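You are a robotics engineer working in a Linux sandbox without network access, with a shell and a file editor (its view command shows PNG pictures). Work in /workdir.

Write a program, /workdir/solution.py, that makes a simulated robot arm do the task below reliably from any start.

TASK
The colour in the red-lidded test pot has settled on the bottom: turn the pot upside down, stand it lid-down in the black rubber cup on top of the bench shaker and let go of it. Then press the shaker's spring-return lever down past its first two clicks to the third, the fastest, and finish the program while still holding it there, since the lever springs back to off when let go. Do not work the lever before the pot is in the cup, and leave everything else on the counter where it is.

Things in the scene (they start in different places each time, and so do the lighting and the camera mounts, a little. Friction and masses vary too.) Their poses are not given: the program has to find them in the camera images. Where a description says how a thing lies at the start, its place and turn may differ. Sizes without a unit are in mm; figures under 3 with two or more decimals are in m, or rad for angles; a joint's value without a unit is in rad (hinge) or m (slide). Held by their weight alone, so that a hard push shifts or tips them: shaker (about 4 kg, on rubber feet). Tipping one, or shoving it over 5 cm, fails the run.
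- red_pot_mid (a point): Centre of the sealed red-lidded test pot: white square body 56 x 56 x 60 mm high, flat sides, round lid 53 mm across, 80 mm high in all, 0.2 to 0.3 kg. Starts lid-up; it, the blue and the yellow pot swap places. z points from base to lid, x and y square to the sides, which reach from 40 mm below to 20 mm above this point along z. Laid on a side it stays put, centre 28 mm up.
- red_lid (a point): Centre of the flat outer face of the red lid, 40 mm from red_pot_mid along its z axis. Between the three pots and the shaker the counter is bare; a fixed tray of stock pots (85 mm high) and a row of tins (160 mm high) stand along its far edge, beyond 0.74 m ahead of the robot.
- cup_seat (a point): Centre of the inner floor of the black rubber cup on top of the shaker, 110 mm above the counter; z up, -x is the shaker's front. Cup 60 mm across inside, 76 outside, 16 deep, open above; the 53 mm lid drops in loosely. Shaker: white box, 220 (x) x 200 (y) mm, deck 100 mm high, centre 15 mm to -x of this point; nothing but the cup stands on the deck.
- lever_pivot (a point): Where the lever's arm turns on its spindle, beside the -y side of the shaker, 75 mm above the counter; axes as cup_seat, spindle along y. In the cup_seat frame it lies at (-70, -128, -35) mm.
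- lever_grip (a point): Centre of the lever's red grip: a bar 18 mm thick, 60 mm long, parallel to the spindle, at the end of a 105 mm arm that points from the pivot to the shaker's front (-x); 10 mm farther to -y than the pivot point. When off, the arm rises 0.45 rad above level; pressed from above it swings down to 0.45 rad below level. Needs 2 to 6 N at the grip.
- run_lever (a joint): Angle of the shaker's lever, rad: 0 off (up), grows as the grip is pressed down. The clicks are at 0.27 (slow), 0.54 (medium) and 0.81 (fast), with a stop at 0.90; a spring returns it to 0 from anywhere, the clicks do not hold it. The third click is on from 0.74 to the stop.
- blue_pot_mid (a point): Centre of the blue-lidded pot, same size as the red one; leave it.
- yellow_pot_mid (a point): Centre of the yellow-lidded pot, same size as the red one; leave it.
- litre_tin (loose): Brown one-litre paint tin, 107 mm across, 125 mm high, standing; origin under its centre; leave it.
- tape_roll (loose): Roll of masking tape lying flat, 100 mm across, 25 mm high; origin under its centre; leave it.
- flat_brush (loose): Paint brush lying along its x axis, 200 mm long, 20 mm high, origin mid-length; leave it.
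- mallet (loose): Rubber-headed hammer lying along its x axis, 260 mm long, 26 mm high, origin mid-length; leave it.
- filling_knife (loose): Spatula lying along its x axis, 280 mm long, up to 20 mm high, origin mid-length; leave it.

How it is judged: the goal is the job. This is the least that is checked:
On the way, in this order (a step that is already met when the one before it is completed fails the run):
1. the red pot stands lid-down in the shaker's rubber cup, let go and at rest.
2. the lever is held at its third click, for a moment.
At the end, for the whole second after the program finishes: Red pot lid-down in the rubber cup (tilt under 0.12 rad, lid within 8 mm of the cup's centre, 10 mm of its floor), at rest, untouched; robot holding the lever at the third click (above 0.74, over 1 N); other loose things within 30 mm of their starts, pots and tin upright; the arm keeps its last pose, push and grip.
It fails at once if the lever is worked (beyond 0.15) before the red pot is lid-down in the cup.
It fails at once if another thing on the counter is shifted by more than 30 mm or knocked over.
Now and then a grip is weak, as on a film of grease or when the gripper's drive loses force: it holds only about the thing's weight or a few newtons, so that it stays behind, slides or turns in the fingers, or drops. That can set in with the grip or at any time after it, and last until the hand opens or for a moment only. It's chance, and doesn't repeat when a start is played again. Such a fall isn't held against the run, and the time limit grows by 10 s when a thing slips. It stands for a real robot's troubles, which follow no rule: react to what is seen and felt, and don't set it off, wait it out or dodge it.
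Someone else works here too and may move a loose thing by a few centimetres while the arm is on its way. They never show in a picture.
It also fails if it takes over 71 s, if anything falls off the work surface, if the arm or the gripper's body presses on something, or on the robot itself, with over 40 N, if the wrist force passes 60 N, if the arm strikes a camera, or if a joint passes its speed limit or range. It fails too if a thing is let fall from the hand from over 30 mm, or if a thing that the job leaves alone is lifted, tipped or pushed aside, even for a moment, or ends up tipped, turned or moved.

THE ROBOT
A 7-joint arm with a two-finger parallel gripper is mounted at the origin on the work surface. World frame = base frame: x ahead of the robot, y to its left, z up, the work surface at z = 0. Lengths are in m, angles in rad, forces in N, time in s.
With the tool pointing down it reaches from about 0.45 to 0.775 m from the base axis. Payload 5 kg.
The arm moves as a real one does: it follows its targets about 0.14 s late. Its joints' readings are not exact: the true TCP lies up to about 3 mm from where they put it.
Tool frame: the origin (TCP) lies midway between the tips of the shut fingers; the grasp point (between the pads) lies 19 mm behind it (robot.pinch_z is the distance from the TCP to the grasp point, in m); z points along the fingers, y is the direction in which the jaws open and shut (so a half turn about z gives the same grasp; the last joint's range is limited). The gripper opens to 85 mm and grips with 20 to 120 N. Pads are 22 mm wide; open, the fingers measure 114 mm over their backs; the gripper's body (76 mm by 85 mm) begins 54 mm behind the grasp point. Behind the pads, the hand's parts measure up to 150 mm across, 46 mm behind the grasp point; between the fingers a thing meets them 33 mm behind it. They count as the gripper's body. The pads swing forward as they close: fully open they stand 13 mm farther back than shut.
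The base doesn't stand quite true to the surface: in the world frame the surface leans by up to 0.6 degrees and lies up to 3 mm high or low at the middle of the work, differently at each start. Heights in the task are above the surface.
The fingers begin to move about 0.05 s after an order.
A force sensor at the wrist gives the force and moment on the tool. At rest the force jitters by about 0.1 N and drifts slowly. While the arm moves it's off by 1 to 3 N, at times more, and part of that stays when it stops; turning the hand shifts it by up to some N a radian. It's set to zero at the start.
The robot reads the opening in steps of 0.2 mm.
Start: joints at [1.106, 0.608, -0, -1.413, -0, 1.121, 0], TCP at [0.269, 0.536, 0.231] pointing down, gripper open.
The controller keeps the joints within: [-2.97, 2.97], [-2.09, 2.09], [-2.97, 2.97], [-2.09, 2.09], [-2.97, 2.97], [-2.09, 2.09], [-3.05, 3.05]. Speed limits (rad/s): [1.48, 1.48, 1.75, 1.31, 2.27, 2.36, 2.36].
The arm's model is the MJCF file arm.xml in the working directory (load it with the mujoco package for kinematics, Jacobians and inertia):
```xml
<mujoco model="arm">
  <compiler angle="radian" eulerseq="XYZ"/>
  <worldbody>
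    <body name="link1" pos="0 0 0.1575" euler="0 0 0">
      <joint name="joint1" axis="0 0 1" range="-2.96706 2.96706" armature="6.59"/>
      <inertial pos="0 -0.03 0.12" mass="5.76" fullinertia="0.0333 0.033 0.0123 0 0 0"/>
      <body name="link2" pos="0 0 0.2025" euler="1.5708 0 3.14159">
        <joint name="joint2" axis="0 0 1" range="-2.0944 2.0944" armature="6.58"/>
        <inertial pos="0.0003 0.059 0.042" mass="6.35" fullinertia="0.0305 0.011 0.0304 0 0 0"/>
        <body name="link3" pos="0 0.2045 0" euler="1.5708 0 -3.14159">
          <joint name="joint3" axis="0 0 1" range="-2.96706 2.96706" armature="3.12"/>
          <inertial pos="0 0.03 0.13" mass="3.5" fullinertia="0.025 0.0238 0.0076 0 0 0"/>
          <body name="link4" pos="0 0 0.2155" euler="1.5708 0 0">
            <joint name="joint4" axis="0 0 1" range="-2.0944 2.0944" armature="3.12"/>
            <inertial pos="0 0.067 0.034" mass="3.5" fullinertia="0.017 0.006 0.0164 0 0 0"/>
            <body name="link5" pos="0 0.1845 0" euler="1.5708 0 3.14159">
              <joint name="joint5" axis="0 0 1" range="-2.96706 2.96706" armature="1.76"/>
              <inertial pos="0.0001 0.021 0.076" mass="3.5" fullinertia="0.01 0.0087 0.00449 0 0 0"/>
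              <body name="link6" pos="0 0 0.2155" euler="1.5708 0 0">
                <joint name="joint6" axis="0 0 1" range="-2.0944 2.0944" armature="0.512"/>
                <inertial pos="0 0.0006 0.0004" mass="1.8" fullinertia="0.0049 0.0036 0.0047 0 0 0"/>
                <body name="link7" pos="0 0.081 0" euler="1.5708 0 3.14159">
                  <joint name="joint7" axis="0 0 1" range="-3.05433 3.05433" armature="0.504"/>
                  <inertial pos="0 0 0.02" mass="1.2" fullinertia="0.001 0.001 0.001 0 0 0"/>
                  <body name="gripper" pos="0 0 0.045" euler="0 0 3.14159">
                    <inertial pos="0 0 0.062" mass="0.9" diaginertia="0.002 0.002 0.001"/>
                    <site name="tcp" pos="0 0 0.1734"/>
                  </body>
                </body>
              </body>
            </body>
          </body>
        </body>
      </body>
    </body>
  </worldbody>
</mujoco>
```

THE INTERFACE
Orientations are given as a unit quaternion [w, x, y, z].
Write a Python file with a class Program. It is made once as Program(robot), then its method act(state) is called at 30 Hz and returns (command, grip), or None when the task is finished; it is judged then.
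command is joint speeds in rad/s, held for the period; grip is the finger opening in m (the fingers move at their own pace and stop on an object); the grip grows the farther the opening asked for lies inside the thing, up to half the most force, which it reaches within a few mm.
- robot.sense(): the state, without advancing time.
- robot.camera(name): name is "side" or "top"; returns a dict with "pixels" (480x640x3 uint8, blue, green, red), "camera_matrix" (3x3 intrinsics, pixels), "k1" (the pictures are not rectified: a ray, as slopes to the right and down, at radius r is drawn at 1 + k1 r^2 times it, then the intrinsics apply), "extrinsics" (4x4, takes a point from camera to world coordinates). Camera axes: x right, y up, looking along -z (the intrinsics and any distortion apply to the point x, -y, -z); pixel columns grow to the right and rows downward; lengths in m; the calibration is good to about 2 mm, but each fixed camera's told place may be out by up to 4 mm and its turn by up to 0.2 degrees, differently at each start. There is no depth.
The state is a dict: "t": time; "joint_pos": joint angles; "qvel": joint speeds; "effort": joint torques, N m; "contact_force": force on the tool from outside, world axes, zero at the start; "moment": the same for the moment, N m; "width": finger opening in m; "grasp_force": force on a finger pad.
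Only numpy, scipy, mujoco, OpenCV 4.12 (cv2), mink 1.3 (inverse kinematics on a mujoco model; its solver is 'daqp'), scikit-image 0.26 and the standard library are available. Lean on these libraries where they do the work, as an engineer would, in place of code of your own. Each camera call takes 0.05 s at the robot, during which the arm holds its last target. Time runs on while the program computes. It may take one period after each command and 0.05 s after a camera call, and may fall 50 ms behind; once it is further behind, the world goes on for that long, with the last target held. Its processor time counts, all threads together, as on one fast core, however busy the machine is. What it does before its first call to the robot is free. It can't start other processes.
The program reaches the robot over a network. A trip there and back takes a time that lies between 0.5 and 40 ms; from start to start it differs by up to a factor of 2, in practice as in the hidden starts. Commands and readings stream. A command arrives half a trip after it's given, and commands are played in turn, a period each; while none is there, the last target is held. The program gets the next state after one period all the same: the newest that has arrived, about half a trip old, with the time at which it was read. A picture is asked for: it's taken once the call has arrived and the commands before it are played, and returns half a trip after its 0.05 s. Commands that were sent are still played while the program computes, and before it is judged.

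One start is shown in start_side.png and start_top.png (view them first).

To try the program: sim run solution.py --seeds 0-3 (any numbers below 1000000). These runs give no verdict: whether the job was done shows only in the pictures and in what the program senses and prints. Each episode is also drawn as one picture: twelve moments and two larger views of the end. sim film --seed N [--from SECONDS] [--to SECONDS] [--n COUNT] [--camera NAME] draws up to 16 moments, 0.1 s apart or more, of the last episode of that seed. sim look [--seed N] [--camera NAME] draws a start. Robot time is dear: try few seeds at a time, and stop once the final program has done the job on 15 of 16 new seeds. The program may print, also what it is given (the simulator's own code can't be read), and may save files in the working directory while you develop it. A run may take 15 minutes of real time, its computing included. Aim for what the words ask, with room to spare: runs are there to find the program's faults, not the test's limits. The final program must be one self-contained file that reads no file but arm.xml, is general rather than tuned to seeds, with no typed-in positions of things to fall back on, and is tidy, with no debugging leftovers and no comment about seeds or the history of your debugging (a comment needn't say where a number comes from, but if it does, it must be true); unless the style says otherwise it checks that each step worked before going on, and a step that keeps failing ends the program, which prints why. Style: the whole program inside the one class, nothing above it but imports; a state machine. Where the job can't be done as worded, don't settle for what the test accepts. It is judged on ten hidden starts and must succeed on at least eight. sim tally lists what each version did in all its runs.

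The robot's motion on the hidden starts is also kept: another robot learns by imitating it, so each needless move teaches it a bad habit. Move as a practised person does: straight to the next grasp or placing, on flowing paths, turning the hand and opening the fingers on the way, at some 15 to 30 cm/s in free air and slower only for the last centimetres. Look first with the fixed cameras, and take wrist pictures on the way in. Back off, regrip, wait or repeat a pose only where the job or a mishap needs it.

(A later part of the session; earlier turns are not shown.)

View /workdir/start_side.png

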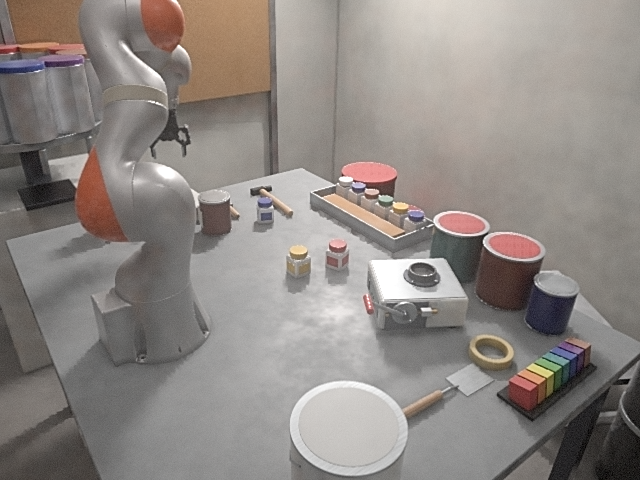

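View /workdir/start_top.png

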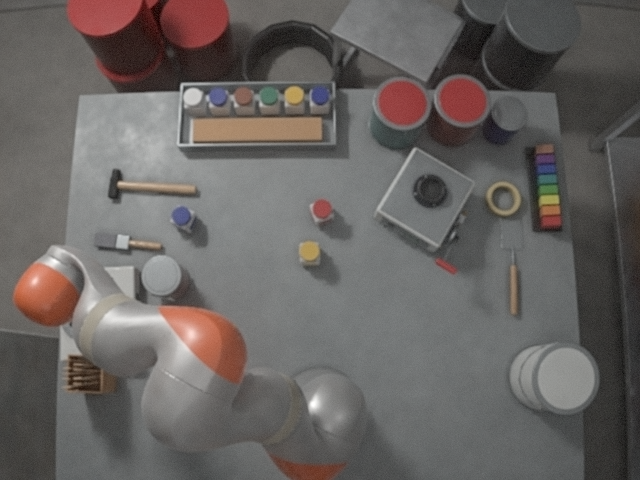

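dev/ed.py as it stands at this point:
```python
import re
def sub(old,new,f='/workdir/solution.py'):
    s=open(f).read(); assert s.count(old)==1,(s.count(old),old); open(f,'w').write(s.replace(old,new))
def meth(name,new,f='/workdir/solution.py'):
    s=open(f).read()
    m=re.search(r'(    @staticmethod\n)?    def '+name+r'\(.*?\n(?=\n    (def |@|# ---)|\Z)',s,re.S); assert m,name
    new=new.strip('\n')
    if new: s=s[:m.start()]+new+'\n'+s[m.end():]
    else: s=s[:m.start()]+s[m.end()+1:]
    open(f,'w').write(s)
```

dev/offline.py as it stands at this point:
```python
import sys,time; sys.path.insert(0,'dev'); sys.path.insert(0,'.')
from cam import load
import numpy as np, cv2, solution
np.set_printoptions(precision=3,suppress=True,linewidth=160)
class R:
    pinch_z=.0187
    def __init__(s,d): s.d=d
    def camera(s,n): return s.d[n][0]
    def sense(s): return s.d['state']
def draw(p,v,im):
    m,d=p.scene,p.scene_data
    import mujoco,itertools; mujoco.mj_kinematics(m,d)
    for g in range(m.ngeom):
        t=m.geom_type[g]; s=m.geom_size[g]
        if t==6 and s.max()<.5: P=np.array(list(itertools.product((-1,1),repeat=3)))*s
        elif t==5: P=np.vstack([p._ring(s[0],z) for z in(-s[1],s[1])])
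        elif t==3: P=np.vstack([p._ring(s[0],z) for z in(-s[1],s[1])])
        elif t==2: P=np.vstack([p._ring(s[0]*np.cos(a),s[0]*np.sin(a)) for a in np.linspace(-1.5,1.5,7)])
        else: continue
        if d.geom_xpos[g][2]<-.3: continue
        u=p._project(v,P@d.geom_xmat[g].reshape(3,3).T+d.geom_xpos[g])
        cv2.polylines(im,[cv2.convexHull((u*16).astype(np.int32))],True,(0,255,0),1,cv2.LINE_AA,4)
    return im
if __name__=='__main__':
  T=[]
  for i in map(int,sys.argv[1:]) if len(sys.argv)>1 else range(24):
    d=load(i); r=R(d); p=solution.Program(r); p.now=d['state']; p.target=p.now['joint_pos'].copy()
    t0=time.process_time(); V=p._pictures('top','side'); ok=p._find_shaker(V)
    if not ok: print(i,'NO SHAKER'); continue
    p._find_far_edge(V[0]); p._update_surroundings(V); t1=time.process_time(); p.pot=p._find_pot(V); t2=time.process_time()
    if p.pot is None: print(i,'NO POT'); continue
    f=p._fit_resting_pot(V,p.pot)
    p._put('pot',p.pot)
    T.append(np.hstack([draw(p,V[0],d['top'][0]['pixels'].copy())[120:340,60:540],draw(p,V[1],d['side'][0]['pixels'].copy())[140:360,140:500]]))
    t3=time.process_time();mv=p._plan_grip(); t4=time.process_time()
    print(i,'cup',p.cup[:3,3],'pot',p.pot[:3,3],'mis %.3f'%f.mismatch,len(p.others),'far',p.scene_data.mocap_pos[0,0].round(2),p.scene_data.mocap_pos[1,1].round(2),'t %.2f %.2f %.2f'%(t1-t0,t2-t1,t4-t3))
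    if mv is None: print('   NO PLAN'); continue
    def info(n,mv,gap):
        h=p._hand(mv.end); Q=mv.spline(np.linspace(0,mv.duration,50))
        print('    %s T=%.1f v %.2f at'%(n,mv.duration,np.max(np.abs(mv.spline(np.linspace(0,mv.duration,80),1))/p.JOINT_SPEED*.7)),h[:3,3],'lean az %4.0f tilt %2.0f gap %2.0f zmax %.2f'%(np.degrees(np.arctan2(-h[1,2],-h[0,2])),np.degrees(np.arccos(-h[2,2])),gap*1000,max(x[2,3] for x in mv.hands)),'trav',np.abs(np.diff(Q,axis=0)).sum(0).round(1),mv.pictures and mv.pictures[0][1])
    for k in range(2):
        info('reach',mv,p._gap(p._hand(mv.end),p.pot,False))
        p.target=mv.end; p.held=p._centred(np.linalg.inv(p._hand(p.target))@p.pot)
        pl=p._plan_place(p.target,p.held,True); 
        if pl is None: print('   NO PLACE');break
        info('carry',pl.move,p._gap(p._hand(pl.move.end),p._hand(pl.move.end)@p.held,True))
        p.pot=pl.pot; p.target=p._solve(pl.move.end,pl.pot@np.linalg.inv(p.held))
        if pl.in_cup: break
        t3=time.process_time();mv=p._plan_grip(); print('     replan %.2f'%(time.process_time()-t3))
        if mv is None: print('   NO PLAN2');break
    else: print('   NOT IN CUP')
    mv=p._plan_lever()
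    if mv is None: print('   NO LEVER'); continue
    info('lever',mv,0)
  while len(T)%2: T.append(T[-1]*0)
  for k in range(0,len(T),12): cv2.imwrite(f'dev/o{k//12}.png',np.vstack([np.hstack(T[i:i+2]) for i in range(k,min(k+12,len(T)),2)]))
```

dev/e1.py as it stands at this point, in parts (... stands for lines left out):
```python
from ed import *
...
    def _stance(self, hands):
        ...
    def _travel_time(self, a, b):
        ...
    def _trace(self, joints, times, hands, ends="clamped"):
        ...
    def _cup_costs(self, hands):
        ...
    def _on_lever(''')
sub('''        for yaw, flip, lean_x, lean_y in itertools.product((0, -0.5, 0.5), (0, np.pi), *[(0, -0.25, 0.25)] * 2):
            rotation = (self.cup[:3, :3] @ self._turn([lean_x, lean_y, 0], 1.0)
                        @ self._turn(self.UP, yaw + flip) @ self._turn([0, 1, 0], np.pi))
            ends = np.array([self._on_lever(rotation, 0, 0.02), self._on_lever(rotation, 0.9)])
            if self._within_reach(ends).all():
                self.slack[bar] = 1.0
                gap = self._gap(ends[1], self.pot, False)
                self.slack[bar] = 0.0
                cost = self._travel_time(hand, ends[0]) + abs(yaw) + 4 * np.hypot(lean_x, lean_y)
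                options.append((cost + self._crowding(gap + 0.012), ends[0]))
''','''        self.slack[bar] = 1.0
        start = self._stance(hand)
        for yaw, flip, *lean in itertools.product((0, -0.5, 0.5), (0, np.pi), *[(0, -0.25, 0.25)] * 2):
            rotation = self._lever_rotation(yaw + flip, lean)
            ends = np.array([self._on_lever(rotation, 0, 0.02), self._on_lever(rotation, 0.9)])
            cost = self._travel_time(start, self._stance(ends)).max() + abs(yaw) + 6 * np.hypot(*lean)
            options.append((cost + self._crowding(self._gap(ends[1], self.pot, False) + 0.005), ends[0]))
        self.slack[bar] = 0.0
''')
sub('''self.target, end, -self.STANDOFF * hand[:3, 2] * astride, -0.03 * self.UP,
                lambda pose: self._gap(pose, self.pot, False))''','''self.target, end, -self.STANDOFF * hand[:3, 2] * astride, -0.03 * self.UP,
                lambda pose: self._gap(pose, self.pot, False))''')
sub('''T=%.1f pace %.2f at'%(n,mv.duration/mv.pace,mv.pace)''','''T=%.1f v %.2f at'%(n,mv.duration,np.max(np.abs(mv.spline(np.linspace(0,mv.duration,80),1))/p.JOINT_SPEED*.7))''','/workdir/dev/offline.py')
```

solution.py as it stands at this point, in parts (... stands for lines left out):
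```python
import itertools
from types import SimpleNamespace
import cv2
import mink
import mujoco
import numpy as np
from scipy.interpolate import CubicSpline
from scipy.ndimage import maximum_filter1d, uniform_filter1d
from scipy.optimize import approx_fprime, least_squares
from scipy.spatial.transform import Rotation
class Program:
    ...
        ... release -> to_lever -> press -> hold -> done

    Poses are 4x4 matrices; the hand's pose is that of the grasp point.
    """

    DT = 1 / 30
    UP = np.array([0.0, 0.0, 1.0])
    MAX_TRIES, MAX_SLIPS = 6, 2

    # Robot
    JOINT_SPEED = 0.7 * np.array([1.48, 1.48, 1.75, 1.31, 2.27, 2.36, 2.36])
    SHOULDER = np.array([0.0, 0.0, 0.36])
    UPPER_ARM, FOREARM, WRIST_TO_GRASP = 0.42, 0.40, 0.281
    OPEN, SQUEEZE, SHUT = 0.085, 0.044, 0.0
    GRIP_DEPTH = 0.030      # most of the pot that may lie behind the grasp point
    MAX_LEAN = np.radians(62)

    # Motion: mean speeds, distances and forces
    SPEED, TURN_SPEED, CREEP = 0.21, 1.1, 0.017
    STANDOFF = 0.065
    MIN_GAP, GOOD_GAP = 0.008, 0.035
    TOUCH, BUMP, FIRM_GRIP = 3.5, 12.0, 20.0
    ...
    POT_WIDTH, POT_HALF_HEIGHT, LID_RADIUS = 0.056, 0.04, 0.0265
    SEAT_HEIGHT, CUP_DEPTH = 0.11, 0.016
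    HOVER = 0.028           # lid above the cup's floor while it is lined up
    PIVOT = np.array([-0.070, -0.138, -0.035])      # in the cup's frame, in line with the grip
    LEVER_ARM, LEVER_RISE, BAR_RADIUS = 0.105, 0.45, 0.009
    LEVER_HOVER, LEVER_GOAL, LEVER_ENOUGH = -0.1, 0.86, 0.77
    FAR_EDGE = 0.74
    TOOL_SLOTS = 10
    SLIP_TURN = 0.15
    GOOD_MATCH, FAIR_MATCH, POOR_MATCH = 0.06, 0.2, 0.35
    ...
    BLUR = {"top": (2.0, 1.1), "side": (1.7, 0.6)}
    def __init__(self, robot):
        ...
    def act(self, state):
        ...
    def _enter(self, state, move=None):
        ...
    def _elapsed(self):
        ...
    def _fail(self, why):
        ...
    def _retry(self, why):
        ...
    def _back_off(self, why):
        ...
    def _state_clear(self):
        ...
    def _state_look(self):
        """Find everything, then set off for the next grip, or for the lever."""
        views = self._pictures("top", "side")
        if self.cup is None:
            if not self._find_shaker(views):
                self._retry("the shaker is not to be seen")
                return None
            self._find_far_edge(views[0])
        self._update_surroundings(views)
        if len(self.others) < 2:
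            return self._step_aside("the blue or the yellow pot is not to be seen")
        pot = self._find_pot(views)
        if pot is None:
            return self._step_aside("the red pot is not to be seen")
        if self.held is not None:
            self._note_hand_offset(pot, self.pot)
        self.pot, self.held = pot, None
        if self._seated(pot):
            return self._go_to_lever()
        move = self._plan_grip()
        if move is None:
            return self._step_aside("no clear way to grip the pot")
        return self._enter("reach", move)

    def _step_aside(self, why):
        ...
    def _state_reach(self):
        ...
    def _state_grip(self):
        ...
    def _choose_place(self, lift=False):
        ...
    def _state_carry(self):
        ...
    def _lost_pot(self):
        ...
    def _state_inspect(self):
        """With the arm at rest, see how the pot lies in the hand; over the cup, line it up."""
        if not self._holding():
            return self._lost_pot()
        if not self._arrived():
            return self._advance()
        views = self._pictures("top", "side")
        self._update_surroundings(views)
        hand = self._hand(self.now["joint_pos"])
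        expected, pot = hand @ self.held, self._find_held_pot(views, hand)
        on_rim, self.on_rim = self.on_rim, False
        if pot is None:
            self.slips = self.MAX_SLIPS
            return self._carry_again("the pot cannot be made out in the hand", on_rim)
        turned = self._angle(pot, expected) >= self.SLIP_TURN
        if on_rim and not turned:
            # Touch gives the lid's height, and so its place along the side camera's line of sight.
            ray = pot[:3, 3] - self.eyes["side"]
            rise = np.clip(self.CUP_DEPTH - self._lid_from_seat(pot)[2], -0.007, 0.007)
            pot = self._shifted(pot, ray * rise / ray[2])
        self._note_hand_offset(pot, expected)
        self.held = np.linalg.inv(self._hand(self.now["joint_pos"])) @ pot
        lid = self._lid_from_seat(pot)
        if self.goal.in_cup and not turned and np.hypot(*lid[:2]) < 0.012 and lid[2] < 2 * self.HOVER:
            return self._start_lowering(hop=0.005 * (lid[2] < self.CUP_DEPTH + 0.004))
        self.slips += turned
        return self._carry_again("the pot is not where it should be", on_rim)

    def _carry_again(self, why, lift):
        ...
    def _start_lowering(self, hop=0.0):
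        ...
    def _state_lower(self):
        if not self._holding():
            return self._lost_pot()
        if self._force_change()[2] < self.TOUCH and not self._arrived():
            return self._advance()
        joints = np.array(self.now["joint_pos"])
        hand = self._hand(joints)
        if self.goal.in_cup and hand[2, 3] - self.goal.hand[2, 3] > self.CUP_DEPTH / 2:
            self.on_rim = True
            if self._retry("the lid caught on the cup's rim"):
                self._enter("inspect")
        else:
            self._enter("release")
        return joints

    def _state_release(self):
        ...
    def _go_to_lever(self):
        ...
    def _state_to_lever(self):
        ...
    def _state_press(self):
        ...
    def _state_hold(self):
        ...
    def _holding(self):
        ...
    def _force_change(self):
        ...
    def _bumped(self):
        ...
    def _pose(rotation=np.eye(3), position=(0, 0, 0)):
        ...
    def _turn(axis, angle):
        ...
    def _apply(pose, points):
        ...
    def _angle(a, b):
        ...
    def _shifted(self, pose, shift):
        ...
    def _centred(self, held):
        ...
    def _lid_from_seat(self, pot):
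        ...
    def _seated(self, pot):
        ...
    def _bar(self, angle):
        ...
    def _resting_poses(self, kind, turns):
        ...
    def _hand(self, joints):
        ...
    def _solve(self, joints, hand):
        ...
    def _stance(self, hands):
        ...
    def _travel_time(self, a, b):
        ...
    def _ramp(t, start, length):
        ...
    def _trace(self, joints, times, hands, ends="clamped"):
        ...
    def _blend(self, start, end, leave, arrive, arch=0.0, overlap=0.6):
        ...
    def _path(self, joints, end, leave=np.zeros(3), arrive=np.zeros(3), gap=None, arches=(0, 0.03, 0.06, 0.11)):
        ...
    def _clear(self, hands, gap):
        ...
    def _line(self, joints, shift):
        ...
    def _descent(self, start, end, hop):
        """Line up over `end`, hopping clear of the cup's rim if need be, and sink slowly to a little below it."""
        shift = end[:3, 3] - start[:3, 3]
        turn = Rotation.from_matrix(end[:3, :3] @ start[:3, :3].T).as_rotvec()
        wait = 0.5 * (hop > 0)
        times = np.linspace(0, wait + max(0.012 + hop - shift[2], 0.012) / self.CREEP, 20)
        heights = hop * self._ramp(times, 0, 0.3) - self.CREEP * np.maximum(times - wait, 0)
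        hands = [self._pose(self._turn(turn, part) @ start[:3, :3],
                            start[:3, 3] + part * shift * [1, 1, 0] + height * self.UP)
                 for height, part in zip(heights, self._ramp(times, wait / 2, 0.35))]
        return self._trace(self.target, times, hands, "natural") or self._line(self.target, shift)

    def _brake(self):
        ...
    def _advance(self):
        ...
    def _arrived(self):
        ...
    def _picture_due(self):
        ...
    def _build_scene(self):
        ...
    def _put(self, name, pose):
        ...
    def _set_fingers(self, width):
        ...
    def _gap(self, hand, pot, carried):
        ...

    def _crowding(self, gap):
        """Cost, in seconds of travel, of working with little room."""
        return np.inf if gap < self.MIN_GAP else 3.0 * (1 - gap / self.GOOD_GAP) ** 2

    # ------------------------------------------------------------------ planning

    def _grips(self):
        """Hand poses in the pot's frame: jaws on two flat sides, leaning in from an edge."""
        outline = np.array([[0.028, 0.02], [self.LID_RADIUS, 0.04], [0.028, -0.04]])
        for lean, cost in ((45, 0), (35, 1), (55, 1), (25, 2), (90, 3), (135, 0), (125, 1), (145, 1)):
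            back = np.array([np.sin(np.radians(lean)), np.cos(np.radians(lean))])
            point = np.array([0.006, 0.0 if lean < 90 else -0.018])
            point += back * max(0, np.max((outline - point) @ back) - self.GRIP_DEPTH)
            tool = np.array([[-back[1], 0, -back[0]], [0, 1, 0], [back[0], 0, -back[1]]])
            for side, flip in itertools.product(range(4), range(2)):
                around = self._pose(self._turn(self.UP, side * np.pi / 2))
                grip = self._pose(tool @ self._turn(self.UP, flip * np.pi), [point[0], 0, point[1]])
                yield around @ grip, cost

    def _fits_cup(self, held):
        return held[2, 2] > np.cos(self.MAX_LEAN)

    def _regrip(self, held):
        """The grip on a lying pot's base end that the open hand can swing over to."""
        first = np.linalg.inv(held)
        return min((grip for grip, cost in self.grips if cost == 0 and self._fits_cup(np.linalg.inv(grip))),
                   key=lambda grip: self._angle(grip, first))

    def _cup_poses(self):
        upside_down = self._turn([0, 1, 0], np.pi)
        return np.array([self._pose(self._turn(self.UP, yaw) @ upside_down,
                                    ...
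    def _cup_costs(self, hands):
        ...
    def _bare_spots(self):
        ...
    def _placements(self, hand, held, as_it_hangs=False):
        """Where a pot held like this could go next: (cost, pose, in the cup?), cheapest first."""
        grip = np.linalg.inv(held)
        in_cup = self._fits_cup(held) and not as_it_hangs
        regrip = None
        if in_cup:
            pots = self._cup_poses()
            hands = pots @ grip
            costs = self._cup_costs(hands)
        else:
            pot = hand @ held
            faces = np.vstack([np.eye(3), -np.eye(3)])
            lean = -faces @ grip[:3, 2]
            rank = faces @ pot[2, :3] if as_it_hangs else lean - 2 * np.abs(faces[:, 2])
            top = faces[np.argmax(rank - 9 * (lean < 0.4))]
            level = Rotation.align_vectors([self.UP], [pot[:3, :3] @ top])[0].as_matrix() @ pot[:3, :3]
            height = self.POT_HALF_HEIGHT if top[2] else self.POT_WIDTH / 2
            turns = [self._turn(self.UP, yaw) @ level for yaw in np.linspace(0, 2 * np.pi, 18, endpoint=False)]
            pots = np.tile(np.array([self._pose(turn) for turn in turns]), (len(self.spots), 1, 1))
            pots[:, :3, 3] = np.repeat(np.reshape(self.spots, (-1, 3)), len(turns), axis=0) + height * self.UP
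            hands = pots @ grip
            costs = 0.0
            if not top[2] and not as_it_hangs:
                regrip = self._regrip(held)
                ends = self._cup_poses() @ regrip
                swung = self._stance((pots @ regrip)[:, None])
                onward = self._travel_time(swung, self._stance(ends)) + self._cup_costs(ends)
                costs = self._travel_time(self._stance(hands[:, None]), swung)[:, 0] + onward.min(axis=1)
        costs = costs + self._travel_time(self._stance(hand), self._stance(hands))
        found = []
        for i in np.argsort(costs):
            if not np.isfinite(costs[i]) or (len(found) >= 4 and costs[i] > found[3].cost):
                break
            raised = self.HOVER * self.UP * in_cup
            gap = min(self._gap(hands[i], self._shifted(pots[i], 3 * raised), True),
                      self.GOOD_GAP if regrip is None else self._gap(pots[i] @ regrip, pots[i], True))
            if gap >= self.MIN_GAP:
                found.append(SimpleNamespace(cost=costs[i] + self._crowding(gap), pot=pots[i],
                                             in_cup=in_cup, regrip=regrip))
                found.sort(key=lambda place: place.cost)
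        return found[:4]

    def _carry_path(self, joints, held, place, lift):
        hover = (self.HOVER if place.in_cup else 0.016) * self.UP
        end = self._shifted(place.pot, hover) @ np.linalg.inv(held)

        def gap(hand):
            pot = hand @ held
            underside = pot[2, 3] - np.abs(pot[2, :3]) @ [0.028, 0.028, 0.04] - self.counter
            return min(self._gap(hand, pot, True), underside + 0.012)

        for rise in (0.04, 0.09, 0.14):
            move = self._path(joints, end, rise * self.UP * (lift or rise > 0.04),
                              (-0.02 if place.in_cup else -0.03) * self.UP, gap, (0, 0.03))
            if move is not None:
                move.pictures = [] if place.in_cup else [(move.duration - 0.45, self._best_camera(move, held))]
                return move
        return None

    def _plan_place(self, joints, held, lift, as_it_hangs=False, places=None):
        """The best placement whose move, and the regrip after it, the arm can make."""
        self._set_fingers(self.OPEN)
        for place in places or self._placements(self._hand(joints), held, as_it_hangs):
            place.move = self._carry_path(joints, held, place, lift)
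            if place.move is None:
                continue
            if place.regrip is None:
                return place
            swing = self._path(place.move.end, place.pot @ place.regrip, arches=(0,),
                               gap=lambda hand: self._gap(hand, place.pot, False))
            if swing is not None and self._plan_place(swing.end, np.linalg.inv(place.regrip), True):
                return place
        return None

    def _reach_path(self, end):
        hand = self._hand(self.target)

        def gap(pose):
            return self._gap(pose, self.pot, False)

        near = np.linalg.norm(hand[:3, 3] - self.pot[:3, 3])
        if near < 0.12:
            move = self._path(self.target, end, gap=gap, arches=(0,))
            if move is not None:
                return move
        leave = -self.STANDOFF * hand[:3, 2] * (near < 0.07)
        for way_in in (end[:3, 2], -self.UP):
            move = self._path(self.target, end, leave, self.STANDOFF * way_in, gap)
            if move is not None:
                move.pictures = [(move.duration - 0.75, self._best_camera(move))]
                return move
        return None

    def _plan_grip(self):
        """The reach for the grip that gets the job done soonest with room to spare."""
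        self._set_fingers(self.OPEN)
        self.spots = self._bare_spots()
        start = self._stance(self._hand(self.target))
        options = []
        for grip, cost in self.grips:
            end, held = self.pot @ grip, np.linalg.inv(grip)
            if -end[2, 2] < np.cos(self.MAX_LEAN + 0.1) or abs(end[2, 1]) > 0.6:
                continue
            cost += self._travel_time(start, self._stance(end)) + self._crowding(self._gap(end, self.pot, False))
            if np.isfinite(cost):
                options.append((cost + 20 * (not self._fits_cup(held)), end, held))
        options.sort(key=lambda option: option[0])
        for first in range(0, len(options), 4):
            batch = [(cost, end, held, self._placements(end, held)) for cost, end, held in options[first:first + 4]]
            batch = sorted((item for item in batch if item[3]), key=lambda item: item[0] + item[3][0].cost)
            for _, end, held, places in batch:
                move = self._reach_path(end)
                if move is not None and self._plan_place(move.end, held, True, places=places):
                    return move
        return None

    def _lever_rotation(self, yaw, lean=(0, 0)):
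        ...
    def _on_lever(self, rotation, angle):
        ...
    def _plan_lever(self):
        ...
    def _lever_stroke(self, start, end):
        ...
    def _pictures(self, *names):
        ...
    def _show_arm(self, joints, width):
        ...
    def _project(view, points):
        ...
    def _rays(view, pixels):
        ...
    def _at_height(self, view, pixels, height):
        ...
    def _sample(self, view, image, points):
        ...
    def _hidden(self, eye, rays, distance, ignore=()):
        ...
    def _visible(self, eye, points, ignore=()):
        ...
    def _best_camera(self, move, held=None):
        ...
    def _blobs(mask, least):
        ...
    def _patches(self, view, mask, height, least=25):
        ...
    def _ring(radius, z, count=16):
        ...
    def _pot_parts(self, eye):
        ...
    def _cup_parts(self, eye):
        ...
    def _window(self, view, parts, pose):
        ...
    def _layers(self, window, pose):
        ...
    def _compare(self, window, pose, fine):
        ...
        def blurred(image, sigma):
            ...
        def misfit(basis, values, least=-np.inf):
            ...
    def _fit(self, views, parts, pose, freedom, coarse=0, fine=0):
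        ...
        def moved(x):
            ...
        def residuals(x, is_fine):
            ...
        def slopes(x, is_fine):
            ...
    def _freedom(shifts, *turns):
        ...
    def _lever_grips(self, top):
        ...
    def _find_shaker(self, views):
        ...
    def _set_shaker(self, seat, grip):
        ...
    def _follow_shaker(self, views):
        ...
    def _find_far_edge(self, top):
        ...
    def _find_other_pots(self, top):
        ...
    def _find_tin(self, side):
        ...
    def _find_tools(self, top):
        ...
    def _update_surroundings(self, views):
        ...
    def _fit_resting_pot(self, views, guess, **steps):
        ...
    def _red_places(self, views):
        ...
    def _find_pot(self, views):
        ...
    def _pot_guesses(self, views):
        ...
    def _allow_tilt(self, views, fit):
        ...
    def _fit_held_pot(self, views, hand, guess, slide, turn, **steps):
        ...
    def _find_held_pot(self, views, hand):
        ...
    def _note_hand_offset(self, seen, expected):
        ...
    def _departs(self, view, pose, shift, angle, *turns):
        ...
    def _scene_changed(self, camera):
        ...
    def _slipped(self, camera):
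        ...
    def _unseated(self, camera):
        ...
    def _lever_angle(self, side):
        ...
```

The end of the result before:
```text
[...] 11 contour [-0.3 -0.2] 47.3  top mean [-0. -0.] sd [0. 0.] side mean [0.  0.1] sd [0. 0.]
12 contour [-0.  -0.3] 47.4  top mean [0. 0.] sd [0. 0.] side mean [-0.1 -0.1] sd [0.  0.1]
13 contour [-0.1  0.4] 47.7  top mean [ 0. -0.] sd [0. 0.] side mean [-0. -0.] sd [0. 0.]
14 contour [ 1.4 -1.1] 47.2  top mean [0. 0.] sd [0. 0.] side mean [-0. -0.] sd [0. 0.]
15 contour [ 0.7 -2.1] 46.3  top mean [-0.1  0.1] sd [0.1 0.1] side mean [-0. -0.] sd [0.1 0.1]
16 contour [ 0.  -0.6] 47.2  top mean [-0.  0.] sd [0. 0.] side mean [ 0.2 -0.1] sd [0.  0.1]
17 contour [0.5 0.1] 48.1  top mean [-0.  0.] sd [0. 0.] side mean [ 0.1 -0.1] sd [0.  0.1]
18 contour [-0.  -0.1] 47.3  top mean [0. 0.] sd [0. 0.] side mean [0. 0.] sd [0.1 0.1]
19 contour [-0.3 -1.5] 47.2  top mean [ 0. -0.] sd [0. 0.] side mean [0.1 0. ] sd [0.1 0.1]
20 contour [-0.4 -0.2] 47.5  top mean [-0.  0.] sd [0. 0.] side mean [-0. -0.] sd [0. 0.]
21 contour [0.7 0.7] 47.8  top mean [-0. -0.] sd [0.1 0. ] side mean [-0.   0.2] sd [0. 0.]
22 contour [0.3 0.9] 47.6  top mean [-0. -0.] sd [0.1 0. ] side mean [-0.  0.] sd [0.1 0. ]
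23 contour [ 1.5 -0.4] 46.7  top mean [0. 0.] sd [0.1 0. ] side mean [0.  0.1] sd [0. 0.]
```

```bash
cd /workdir; cat > dev/cupfit2.py <<'E'
import sys; sys.path.insert(0,'dev')
exec(open('dev/cupfit.py').read().split('rng=')[0])
import scipy.optimize as so
ls=so.least_squares
out=[]
for i in range(24):
    d=load(i); p=solution.Program(R(d)); solution.least_squares=ls; V=p._pictures('top','side'); p._find_shaker(V); s=p.cup[:3,3]; p._put('shaker',p._pose(position=[0,0,-1]))
    g0=[v.grey.copy() for v in V]; row=[]
    for gam in(1,2.2):
        for v,g in zip(V,g0):
            m=np.mean(p._sample(v,g,s+p._ring(.05,-.005))); v.grey=((g/m)**gam*m/gam).astype(np.float32)
        c,r=contour(p,V[0],s); row+=[*((c-s)*1e3)[:2],r*1e3]
        for loss in('soft_l1','linear'):
            solution.least_squares=lambda *a,**k:ls(*a,**{**k,'loss':loss})
            for v in V: row+=list((p._fit([v],p._cup_parts,p.cup,p._freedom([.008,.008,0]),fine=12).pose[:2,3]-s[:2])*1e3)
    out.append(row); print('%2d'%i,' '.join('%5.1f'%x+(' |' if k%11 in(2,6,10) else '') for k,x in enumerate(row)))
print('  ',' '.join('%5.1f'%x+(' |' if k%11 in(2,6,10) else '') for k,x in enumerate(np.std(out,0))))
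E
OMP_NUM_THREADS=1 python dev/cupfit2.py
```

```text
 0  -0.0  -0.1  47.5 |   0.0  -0.0   0.1  -0.1 |  -0.1  -0.1  -0.2  -0.1 |   0.1  -0.3  48.7 |   0.2  -0.0  -1.0  -1.7 |   0.1  -0.1  -0.6  -0.9 |
 1   0.2  -0.7  47.7 |   0.1  -0.0  -0.0  -0.0 |   0.0   0.0  -0.2   0.0 |   0.2  -0.7  48.7 |   0.2  -0.3  -0.8  -0.9 |   0.1  -0.3  -0.7  -0.5 |
 2   0.3  -0.4  47.6 |   0.0   0.0  -0.0   0.1 |   0.0  -0.1  -0.2   0.3 |  -0.0  -0.2  49.0 |   0.2   0.0  -0.1  -0.6 |   0.1  -0.1  -0.4   0.1 |
 3   0.1   0.2  47.8 |   0.0   0.0  -0.1  -0.1 |  -0.1  -0.0  -0.2   0.1 |  -0.1  -0.6  49.7 |   0.1   0.0  -0.1  -0.4 |  -0.1  -0.2  -0.2  -0.2 |
 4   0.0  -0.2  47.6 |  -0.0  -0.0  -0.0   0.0 |  -0.0   0.0  -0.2   0.0 |   0.1  -0.1  48.7 |  -0.0  -0.1  -0.4  -0.5 |  -0.0  -0.1  -0.7  -0.8 |
 5   0.0  -0.1  47.7 |   0.0   0.0  -0.0  -0.0 |   0.0   0.0  -0.2   0.0 |   0.2  -1.3  49.4 |  -0.0   0.3  -0.2  -0.7 |  -0.0   0.3  -1.2  -0.4 |
 6  -0.6   0.0  48.0 |   0.0   0.0  -0.1  -0.1 |   0.0  -0.0  -0.2  -0.1 |  -0.4  -0.1  49.0 |  -0.3   0.1  -0.2  -0.5 |  -0.3   0.1  -0.3  -0.4 |
 7   0.4   0.8  47.6 |  -0.1  -0.0  -0.1   0.1 |  -0.1  -0.1  -0.0  -0.1 |  -0.2   0.2  49.2 |   0.8   0.4  -0.9  -0.4 |   0.7   0.4  -0.9  -0.6 |
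 8   0.3   0.3  47.6 |  -0.1  -0.1   0.0   0.1 |   0.2   0.4  -0.4  -0.2 |   1.0   1.0  49.2 |  -0.2  -0.3  -0.7  -0.9 |  -0.1  -0.1  -1.2  -1.6 |
 9  -0.0   0.1  47.4 |   0.0  -0.0  -0.0   0.0 |  -0.1  -0.0  -0.2   0.1 |  -0.0  -0.7  48.8 |  -0.1   0.1  -0.0  -0.2 |  -0.1   0.1  -0.5  -0.1 |
10  -0.2   0.1  47.8 |  -0.0  -0.0   0.1   0.1 |  -0.0   0.0   0.1   0.1 |  -0.2   0.2  49.2 |  -0.1  -0.3  -0.4  -0.6 |  -0.1  -0.3  -0.5  -0.5 |
11  -0.3  -0.2  47.3 |   0.1   0.0   0.0   0.1 |   0.1   0.0  -0.2   0.1 |   0.0  -0.1  48.4 |   0.0  -0.1  -0.7  -0.8 |   0.0  -0.1  -1.1  -1.1 |
12  -0.0  -0.3  47.4 |   0.0   0.0  -0.1  -0.1 |   0.1   0.1  -0.6  -0.4 |  -0.0  -0.2  48.6 |   0.0  -0.2  -1.3  -1.1 |   0.0  -0.2  -2.9  -2.0 |
13  -0.1   0.4  47.7 |   0.0   0.0  -0.0  -0.0 |  -0.0  -0.1  -0.1   0.1 |  -0.0   0.1  49.2 |   0.2  -0.0  -0.7  -1.2 |   0.1  -0.1  -0.7  -1.0 |
14   1.4  -1.1  47.2 |   0.0  -0.0  -0.0  -0.1 |  -0.2   0.2   0.0  -0.1 |   1.1  -0.9  48.4 |   0.8  -0.6  -0.8  -0.5 |   0.7  -0.6  -0.5  -0.4 |
15   0.7  -2.1  46.3 |  -0.0  -0.0   0.0   0.0 |  -0.4   0.3  -0.1  -0.2 |   1.1  -2.2  47.2 |   0.7  -0.9  -0.6  -0.5 |   0.6  -0.9  -0.9  -0.7 |
16   0.0  -0.6  47.2 |  -0.0  -0.0   0.4  -0.2 |  -0.0   0.1   0.1  -0.5 |   0.1  -0.3  48.5 |   0.2  -0.1   0.2  -0.7 |   0.2  -0.0   6.2   3.3 |
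17   0.5   0.1  48.1 |  -0.1  -0.0   0.1  -0.0 |  -0.1  -0.1  -0.1   0.1 |   0.5  -0.4  49.4 |   0.1   0.2  -0.0  -0.5 |   0.1   0.1  -0.6   0.1 |
18  -0.0  -0.1  47.3 |  -0.0   0.0   0.0   0.1 |   0.0   0.0  -0.4   0.0 |   0.0  -0.1  48.4 |  -0.1  -0.0  -0.5  -0.9 |  -0.1   0.0  -1.2  -1.4 |
19  -0.3  -1.5  47.2 |   0.1   0.0   0.0   0.1 |   0.1   0.6  -0.1  -0.1 |  -0.2  -1.4  48.2 |  -0.1  -0.8  -0.8  -0.6 |  -0.0  -0.7  -1.2  -1.0 |
20  -0.4  -0.2  47.5 |  -0.0  -0.0  -0.0   0.0 |   0.1   0.2  -0.4  -0.2 |  -0.1  -0.1  48.8 |   0.0   0.0  -1.2  -1.1 |   0.1   0.1  -2.0  -2.0 |
21   0.7   0.7  47.8 |  -0.0  -0.0  -0.0   0.0 |  -0.2  -0.1  -0.0  -0.0 |   0.2   0.2  49.1 |   0.7   0.5  -0.7  -0.8 |   0.6   0.5  -0.7  -0.7 |
22   0.3   0.9  47.6 |   0.0  -0.1  -0.0   0.0 |  -0.0  -0.2  -0.3  -0.2 |  -0.4   0.1  49.3 |   0.3   0.3  -0.6  -0.4 |   0.2   0.3  -0.7  -0.7 |
23   1.5  -0.4  46.7 |   0.1  -0.1   0.0   0.1 |  -0.7   0.2   0.2   0.0 |   1.6  -0.6  47.8 |   0.9  -0.4  -0.3   0.1 |   0.8  -0.3  -0.2  -0.1 |
     0.5   0.7   0.4 |   0.0   0.0   0.1   0.1 |   0.2   0.2   0.2   0.2 |   0.5   0.6   0.5 |   0.3   0.3   0.4   0.4 |   0.3   0.3   1.5   1.0 |
```

```bash
cd /workdir; cat > dev/cupfit2.py <<'E'
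import sys; sys.path.insert(0,'dev')
exec(open('dev/cupfit.py').read().split('rng=')[0])
out=[]
for i in range(24):
    d=load(i); p=solution.Program(R(d)); V=p._pictures('top','side'); p._find_shaker(V); s=p.cup[:3,3]; p._put('shaker',p._pose(position=[0,0,-1]))
    c,r=contour(p,V[0],s); row=[]; P=p._cup_parts(0)
    for sel in([0,1,2,3],[3],[2,3],[0,3]):
        row+=list((p._fit([V[0]],lambda e:[P[k] for k in sel],p.cup,p._freedom([.008,.008,0]),fine=12).pose[:2,3]-c[:2])*1e3)
    # free size
    best=min(((p._fit([V[0]],lambda e:[(q*[k,k,1] if j==3 else q,0) for j,(q,_) in enumerate(P)],p.cup,p._freedom([.008,.008,0]),fine=12),k) for k in(.95,.965,.98,1,1.015)),key=lambda x:x[0].cost)
    row+=list((best[0].pose[:2,3]-c[:2])*1e3)+[best[1]*48]
    out.append(row); print('%2d'%i,' '.join('%5.1f'%x+(' |' if k%2 else '') for k,x in enumerate(row)))
print('  ',' '.join('%5.1f'%x+(' |' if k%2 else '') for k,x in enumerate(np.std(out,0))))
E
OMP_NUM_THREADS=1 python dev/cupfit2.py
```

```text
 0   0.0   0.1 |   0.1  -0.0 |   0.1  -0.0 |   0.1  -0.0 |   0.3   0.0 |  47.0
 1  -0.1   0.7 |   0.1   0.6 |  -0.1   0.7 |   0.1   0.6 |  -0.1   0.7 |  48.0
 2  -0.2   0.4 |  -0.7   0.2 |  -0.6   0.2 |  -0.6   0.2 |   0.0   0.4 |  47.0
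 3  -0.1  -0.2 |  -0.4  -0.5 |  -0.2  -0.5 |  -0.4  -0.6 |  -0.1  -0.2 |  48.0
 4  -0.1   0.2 |   0.2   0.1 |   0.1   0.1 |   0.2   0.1 |   0.1   0.1 |  47.0
 5   0.0   0.2 |  -0.3   0.1 |  -0.1   0.1 |  -0.3   0.1 |   0.2   0.4 |  47.0
 6   0.6  -0.0 |   0.7  -0.1 |   0.6  -0.0 |   0.6  -0.1 |   0.6  -0.0 |  48.0
 7  -0.5  -0.8 |  -0.7  -0.8 |  -0.7  -0.8 |  -0.8  -0.9 |  -0.5  -0.8 |  48.0
 8  -0.4  -0.3 |  -0.4  -0.4 |  -0.4  -0.4 |  -0.4  -0.3 |  -0.4  -0.6 |  47.0
 9   0.1  -0.1 |  -0.2  -0.1 |  -0.1  -0.2 |  -0.2  -0.1 |   0.1   0.1 |  47.0
10   0.2  -0.1 |   0.3  -0.3 |   0.1  -0.2 |   0.3  -0.2 |   0.2  -0.1 |  48.0
11   0.3   0.2 |   0.4   0.1 |   0.4   0.1 |   0.4   0.1 |   0.4   0.1 |  47.0
12   0.0   0.3 |   0.0   0.3 |  -0.1   0.4 |   0.1   0.3 |   0.3   0.2 |  47.0
13   0.1  -0.4 |   0.2  -0.4 |   0.1  -0.4 |   0.2  -0.4 |   0.1  -0.4 |  48.0
14  -1.4   1.1 |  -1.2   0.8 |  -1.3   0.8 |  -1.3   0.8 |  -1.1   1.0 |  47.0
15  -0.8   2.1 |   0.4   1.2 |  -0.2   1.6 |   0.4   1.1 |  -0.3   1.6 |  46.3
16  -0.1   0.6 |   0.0   0.6 |   0.1   0.5 |  -0.0   0.7 |   0.2   0.5 |  47.0
17  -0.6  -0.1 |  -0.8  -0.2 |  -0.7  -0.2 |  -0.8  -0.2 |  -0.6  -0.1 |  48.0
18   0.0   0.1 |   0.2  -0.0 |   0.2  -0.1 |   0.2   0.0 |   0.0   0.0 |  47.0
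19   0.3   1.5 |   0.5   1.1 |   0.3   1.3 |   0.5   1.1 |   0.4   1.3 |  47.0
20   0.4   0.2 |   0.4   0.1 |   0.4   0.2 |   0.4   0.1 |   0.4   0.2 |  48.0
21  -0.7  -0.7 |  -0.6  -0.7 |  -0.6  -0.7 |  -0.7  -0.7 |  -0.7  -0.7 |  48.0
22  -0.3  -1.0 |  -0.4  -1.2 |  -0.6  -1.1 |  -0.2  -1.1 |  -0.3  -1.0 |  48.0
23  -1.4   0.3 |  -1.0   0.1 |  -1.2   0.2 |  -1.1   0.2 |  -1.2   0.2 |  47.0
     0.5   0.7 |   0.5   0.6 |   0.5   0.6 |   0.5   0.5 |   0.5   0.6 |   0.5
```

```bash
cd /workdir; cat > dev/e10.py <<'E'
from ed import *
meth('_grips','''
    def _grips(self):
        """Hand poses in the pot's frame, with their costs: jaws on two flat sides, leaning in from an edge.

        The lean is measured from the lid's axis. The shallower grips are for tight places.
        """
        outline = np.array([[0.028, 0.02], [self.LID_RADIUS, 0.04], [0.028, -0.04]])
        leans = {45: 0, 35: 1, 55: 1, 25: 2, 70: 3, 90: 3, 105: 3, 135: 0, 125: 1, 145: 1, 160: 2}
        for (lean, cost), shallow in itertools.product(leans.items(), (0, 1)):
            back = np.array([np.sin(np.radians(lean)), np.cos(np.radians(lean))])
            point = np.array([0.006, 0.0 if lean < 90 else -0.018])
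            point += back * max(0.009 * shallow, np.max((outline - point) @ back) - self.GRIP_DEPTH)
            if shallow and lean < 60:
                continue
            tool = np.array([[-back[1], 0, -back[0]], [0, 1, 0], [back[0], 0, -back[1]]])
            for side, flip in itertools.product(range(4), range(2)):
                around = self._pose(self._turn(self.UP, side * np.pi / 2))
                grip = self._pose(tool @ self._turn(self.UP, flip * np.pi), [point[0], 0, point[1]])
                yield around @ grip, cost + 2 * shallow
''')
sub('''            point += back * max(0.009 * shallow, np.max((outline - point) @ back) - self.GRIP_DEPTH)
            if shallow and lean < 60:
                continue
''','''            least = np.max((outline - point) @ back) - self.GRIP_DEPTH
            if shallow and least > 0.005:
                continue
            point += back * max(least, 0.010 * shallow)
''')
sub('OPEN, SQUEEZE, SHUT = 0.085, 0.044, 0.0','OPEN, NARROW, SQUEEZE, SHUT = 0.085, 0.068, 0.044, 0.0')
meth('_plan_grip','''
    def _plan_grip(self, opening):
        """The reach for the grip that gets the job done soonest with room to spare."""
        self.spots = self._bare_spots()
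        self._set_fingers(opening)
        start = self._stance(self._hand(self.target))
        options = []
        for grip, cost in self.grips:
            end, held = self.pot @ grip, np.linalg.inv(grip)
            if -end[2, 2] < np.cos(self.MAX_LEAN + 0.1) or abs(end[2, 1]) > 0.6:
                continue
            cost += self._travel_time(start, self._stance(end)) + self._crowding(self._gap(end, self.pot, False))
            if np.isfinite(cost):
                options.append((cost + 20 * (not self._fits_cup(held)), end, held))
        options.sort(key=lambda option: option[0])
        for first in range(0, min(len(options), 20), 4):
            batch = [(cost, end, held, self._placements(end, held)) for cost, end, held in options[first:first + 4]]
            batch = sorted((item for item in batch if item[3]), key=lambda item: item[0] + item[3][0].cost)
            for _, end, held, places in batch:
                move = self._reach_path(end, opening)
                if move is not None and self._plan_place(move.end, held, True, places=places):
                    return move
        return None
''')
sub('''    def _reach_path(self, end):
''','''    def _reach_path(self, end, opening):
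        self._set_fingers(opening)
''')
sub('''        grip = np.linalg.inv(held)
        in_cup''','''        self._set_fingers(self.OPEN)
        grip = np.linalg.inv(held)
        in_cup''')
sub('''        move = self._plan_grip()
        if move is None:
            return self._step_aside("no clear way to grip the pot")
        return self._enter("reach", move)
''','''        for opening in (self.OPEN, self.NARROW):
            move = self._plan_grip(opening)
            if move is not None:
                self.opening = opening
                return self._enter("reach", move)
        return self._step_aside("no clear way to grip the pot")
''')
sub('''        self._set_fingers(self.OPEN)
        for place in places or self._placements(self._hand(joints), held, as_it_hangs):
''','''        for place in places or self._placements(self._hand(joints), held, as_it_hangs):
''')
sub('''        def gap(hand):
            pot = hand @ held
''','''        self._set_fingers(self.POT_WIDTH)

        def gap(hand):
            pot = hand @ held
''')
sub('''@ np.linalg.inv(held)

        self._set_fingers''','''@ np.linalg.inv(held)
        self._set_fingers''')
sub('''            swing = self._path(''','''            self._set_fingers(self.OPEN)
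            swing = self._path(''')
sub('''        if self._force_change()[2] < self.TOUCH and not self._arrived():
''','''        touched = self.move.t > self.move.wait and self._force_change()[2] > self.TOUCH
        if not touched and not self._arrived():
''')
sub('''        return self._trace(self.target, times, hands, "natural") or self._line(self.target, shift)
''','''        move = self._trace(self.target, times, hands, "natural") or self._line(self.target, shift)
        move.wait = wait
        return move
''')
sub('''        if pot is None:
            self.slips''','''        if pot is None and self.now["grasp_force"] < 0.3:
            return self._lost_pot()
        if pot is None:
            self.slips''')
sub('MAX_TRIES, MAX_SLIPS = 6, 2','MAX_TRIES, MAX_SLIPS = 5, 2')
s=open('/workdir/dev/offline.py').read().replace('p._plan_grip()','p._plan_grip(p.OPEN)');open('/workdir/dev/offline.py','w').write(s)
E
cd dev; python e10.py; cd ..
cat > dev/mc.py <<'E'
import sys; sys.path.insert(0,'dev')
from offline import *
k0=int(sys.argv[1]); rng=np.random.default_rng(k0); res={}
for i in range(k0,24,4):
    d=load(i); p=solution.Program(R(d)); p.now=d['state']; p.target=p.now['joint_pos'].copy()
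    V=p._pictures('top','side'); p._find_shaker(V); p._find_far_edge(V[0]); p._update_surroundings(V); pot0=p._find_pot(V)
    for n in range(12):
        mode=['moved','counter','counter','deck'][n%4]
        while True:
            kind='upright' if mode=='moved' else rng.choice(['lying']*4+['upright','inverted'])
            P=p._resting_poses(kind,1)[0]; P=p._pose(p._turn(p.UP,rng.uniform(0,6.3)))@P
            if mode=='moved': a=rng.uniform(0,6.3); P=p._shifted(pot0,rng.uniform(.015,.04)*np.array([np.cos(a),np.sin(a),0]))
            elif mode=='deck': P=p._shifted(P,p._apply(p.cup,np.array([rng.uniform(-.11,.08),rng.uniform(-.03,.09),-.009])))
            else: P=p._shifted(P,[rng.uniform(.45,.68),rng.uniform(p.cup[1,3],.3),0])
            if p._gap(p._pose(position=[0,0,2]),p._shifted(P,[0,0,.004]),True)>.002: break
        p.pot=P; q=d['state']['joint_pos']
        h=p._pose(p._hand(q)[:3,:3],[.55,P[1,3]+.05,.26]); 
        for a in np.linspace(0,1,8): q=p._solve(q,p._pose(h[:3,:3],a*h[:3,3]+(1-a)*np.array([.27,.536,.25])))
        p.target=q if mode!='moved' else d['state']['joint_pos']
        t=time.process_time(); m=p._plan_grip(p.OPEN); r='open' if m else ('narrow' if p._plan_grip(p.NARROW) else 'FAIL'); t=time.process_time()-t
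        res.setdefault(mode,[]).append(r)
        if r=='FAIL' or t>2: print(i,mode,kind,r,P[:3,3],P[:3,2],'gap %.0f t %.1f'%(1e3*p._gap(p._pose(position=[0,0,2]),p._shifted(P,[0,0,.04*(mode=='deck')*0]),True),t))
print({k:{r:v.count(r) for r in set(v)} for k,v in res.items()})
E
export OMP_NUM_THREADS=1; for k in 0 1 2 3; do python dev/mc.py $k > dev/mc$k.txt & done; wait; cat dev/mc?.txt;  python dev/offline.py | grep -E "NO"
```

```text
0 counter upright FAIL [0.49  0.228 0.04 ] [0. 0. 1.] gap 28 t 0.0
0 counter lying FAIL [ 0.463 -0.049  0.028] [ 0.724 -0.69   0.   ] gap 25 t 0.0
4 counter lying FAIL [ 0.6   -0.082  0.028] [0.88  0.475 0.   ] gap 2 t 0.0
8 counter lying FAIL [0.529 0.298 0.028] [-0.997 -0.076  0.   ] gap 27 t 0.0
8 deck lying FAIL [ 0.489 -0.094  0.128] [-0.877 -0.481  0.   ] gap 1 t 0.0
12 deck lying FAIL [ 0.554 -0.034  0.13 ] [-0.997  0.083  0.   ] gap 1 t 0.0
20 deck lying FAIL [ 0.63  -0.237  0.13 ] [0.341 0.94  0.   ] gap 1 t 0.0
{'moved': {'open': 18}, 'counter': {'FAIL': 4, 'open': 32}, 'deck': {'FAIL': 3, 'open': 15}}
1 deck lying FAIL [ 0.464 -0.214  0.127] [0.285 0.959 0.   ] gap 1 t 0.0
5 counter lying FAIL [0.5   0.1   0.028] [-0.204  0.979  0.   ] gap 4 t 0.0
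17 deck lying FAIL [ 0.483 -0.238  0.129] [0.742 0.671 0.   ] gap 1 t 0.0
17 deck lying FAIL [ 0.539 -0.237  0.129] [ 0.95  -0.312  0.   ] gap 1 t 0.0
17 counter lying FAIL [ 0.672 -0.032  0.028] [-0.885 -0.467  0.   ] gap 19 t 0.0
21 counter lying FAIL [0.513 0.114 0.028] [0.876 0.483 0.   ] gap 22 t 0.1
21 deck upright FAIL [ 0.431 -0.108  0.14 ] [0. 0. 1.] gap 1 t 0.1
21 counter lying FAIL [0.575 0.048 0.028] [-0.609  0.793  0.   ] gap 3 t 0.0
21 deck lying FAIL [ 0.571 -0.062  0.128] [-0.63   0.777  0.   ] gap 1 t 0.1
{'moved': {'open': 18}, 'counter': {'FAIL': 4, 'open': 32}, 'deck': {'FAIL': 5, 'narrow': 3, 'open': 10}}
6 counter lying FAIL [0.502 0.126 0.028] [ 0.979 -0.204  0.   ] gap 28 t 0.0
6 counter lying FAIL [ 0.676 -0.011  0.028] [0.935 0.354 0.   ] gap 17 t 0.2
6 counter lying FAIL [ 0.54  -0.056  0.028] [0.953 0.304 0.   ] gap 35 t 0.2
14 counter lying FAIL [0.517 0.025 0.028] [0.932 0.362 0.   ] gap 15 t 0.0
14 counter lying FAIL [0.462 0.105 0.028] [ 0.584 -0.812  0.   ] gap 6 t 0.0
18 counter upright FAIL [0.554 0.151 0.04 ] [0. 0. 1.] gap 26 t 0.5
18 counter upright FAIL [0.501 0.195 0.04 ] [0. 0. 1.] gap 35 t 1.0
18 deck upright FAIL [ 0.647 -0.174  0.142] [0. 0. 1.] gap 1 t 2.0
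22 counter lying FAIL [ 0.509 -0.099  0.028] [-0.703 -0.711  0.   ] gap 5 t 3.1
{'moved': {'open': 18}, 'counter': {'narrow': 1, 'FAIL': 8, 'open': 27}, 'deck': {'FAIL': 1, 'open': 17}}
3 deck lying FAIL [ 0.559 -0.223  0.129] [-0.676 -0.737  0.   ] gap 1 t 0.0
7 counter upright FAIL [ 0.479 -0.087  0.04 ] [0. 0. 1.] gap 19 t 0.8
7 counter lying FAIL [0.672 0.139 0.028] [ 0.597 -0.803  0.   ] gap 8 t 0.0
7 counter lying FAIL [0.545 0.117 0.028] [0.701 0.713 0.   ] gap 12 t 0.0
11 moved upright FAIL [0.496 0.073 0.039] [0. 0. 1.] gap 35 t 0.0
15 counter lying FAIL [ 0.639 -0.131  0.028] [-0.996  0.085  0.   ] gap 3 t 0.0
19 counter lying FAIL [ 0.679 -0.275  0.028] [0.382 0.924 0.   ] gap 22 t 0.0
19 deck lying FAIL [ 0.465 -0.218  0.128] [0.713 0.701 0.   ] gap 1 t 0.0
19 counter lying FAIL [ 0.67  -0.232  0.028] [ 0.339 -0.941  0.   ] gap 4 t 0.0
23 counter lying FAIL [0.614 0.013 0.028] [0.258 0.966 0.   ] gap 19 t 0.2
23 deck lying FAIL [ 0.639 -0.128  0.13 ] [-0.547  0.837  0.   ] gap 1 t 0.3
23 counter lying FAIL [0.535 0.058 0.028] [ 0.211 -0.977  0.   ] gap 11 t 0.1
23 counter lying FAIL [0.528 0.024 0.028] [ 0.64  -0.768  0.   ] gap 31 t 0.1
23 deck lying FAIL [ 0.628 -0.117  0.13 ] [-0.879 -0.476  0.   ] gap 1 t 0.5
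23 counter upright FAIL [ 0.612 -0.011  0.04 ] [0. 0. 1.] gap 35 t 0.0
23 deck lying FAIL [ 0.51  -0.086  0.13 ] [-1.    -0.001  0.   ] gap 1 t 0.0
{'moved': {'FAIL': 1, 'open': 17}, 'counter': {'FAIL': 10, 'narrow': 1, 'open': 25}, 'deck': {'FAIL': 5, 'narrow': 1, 'open': 12}}
```

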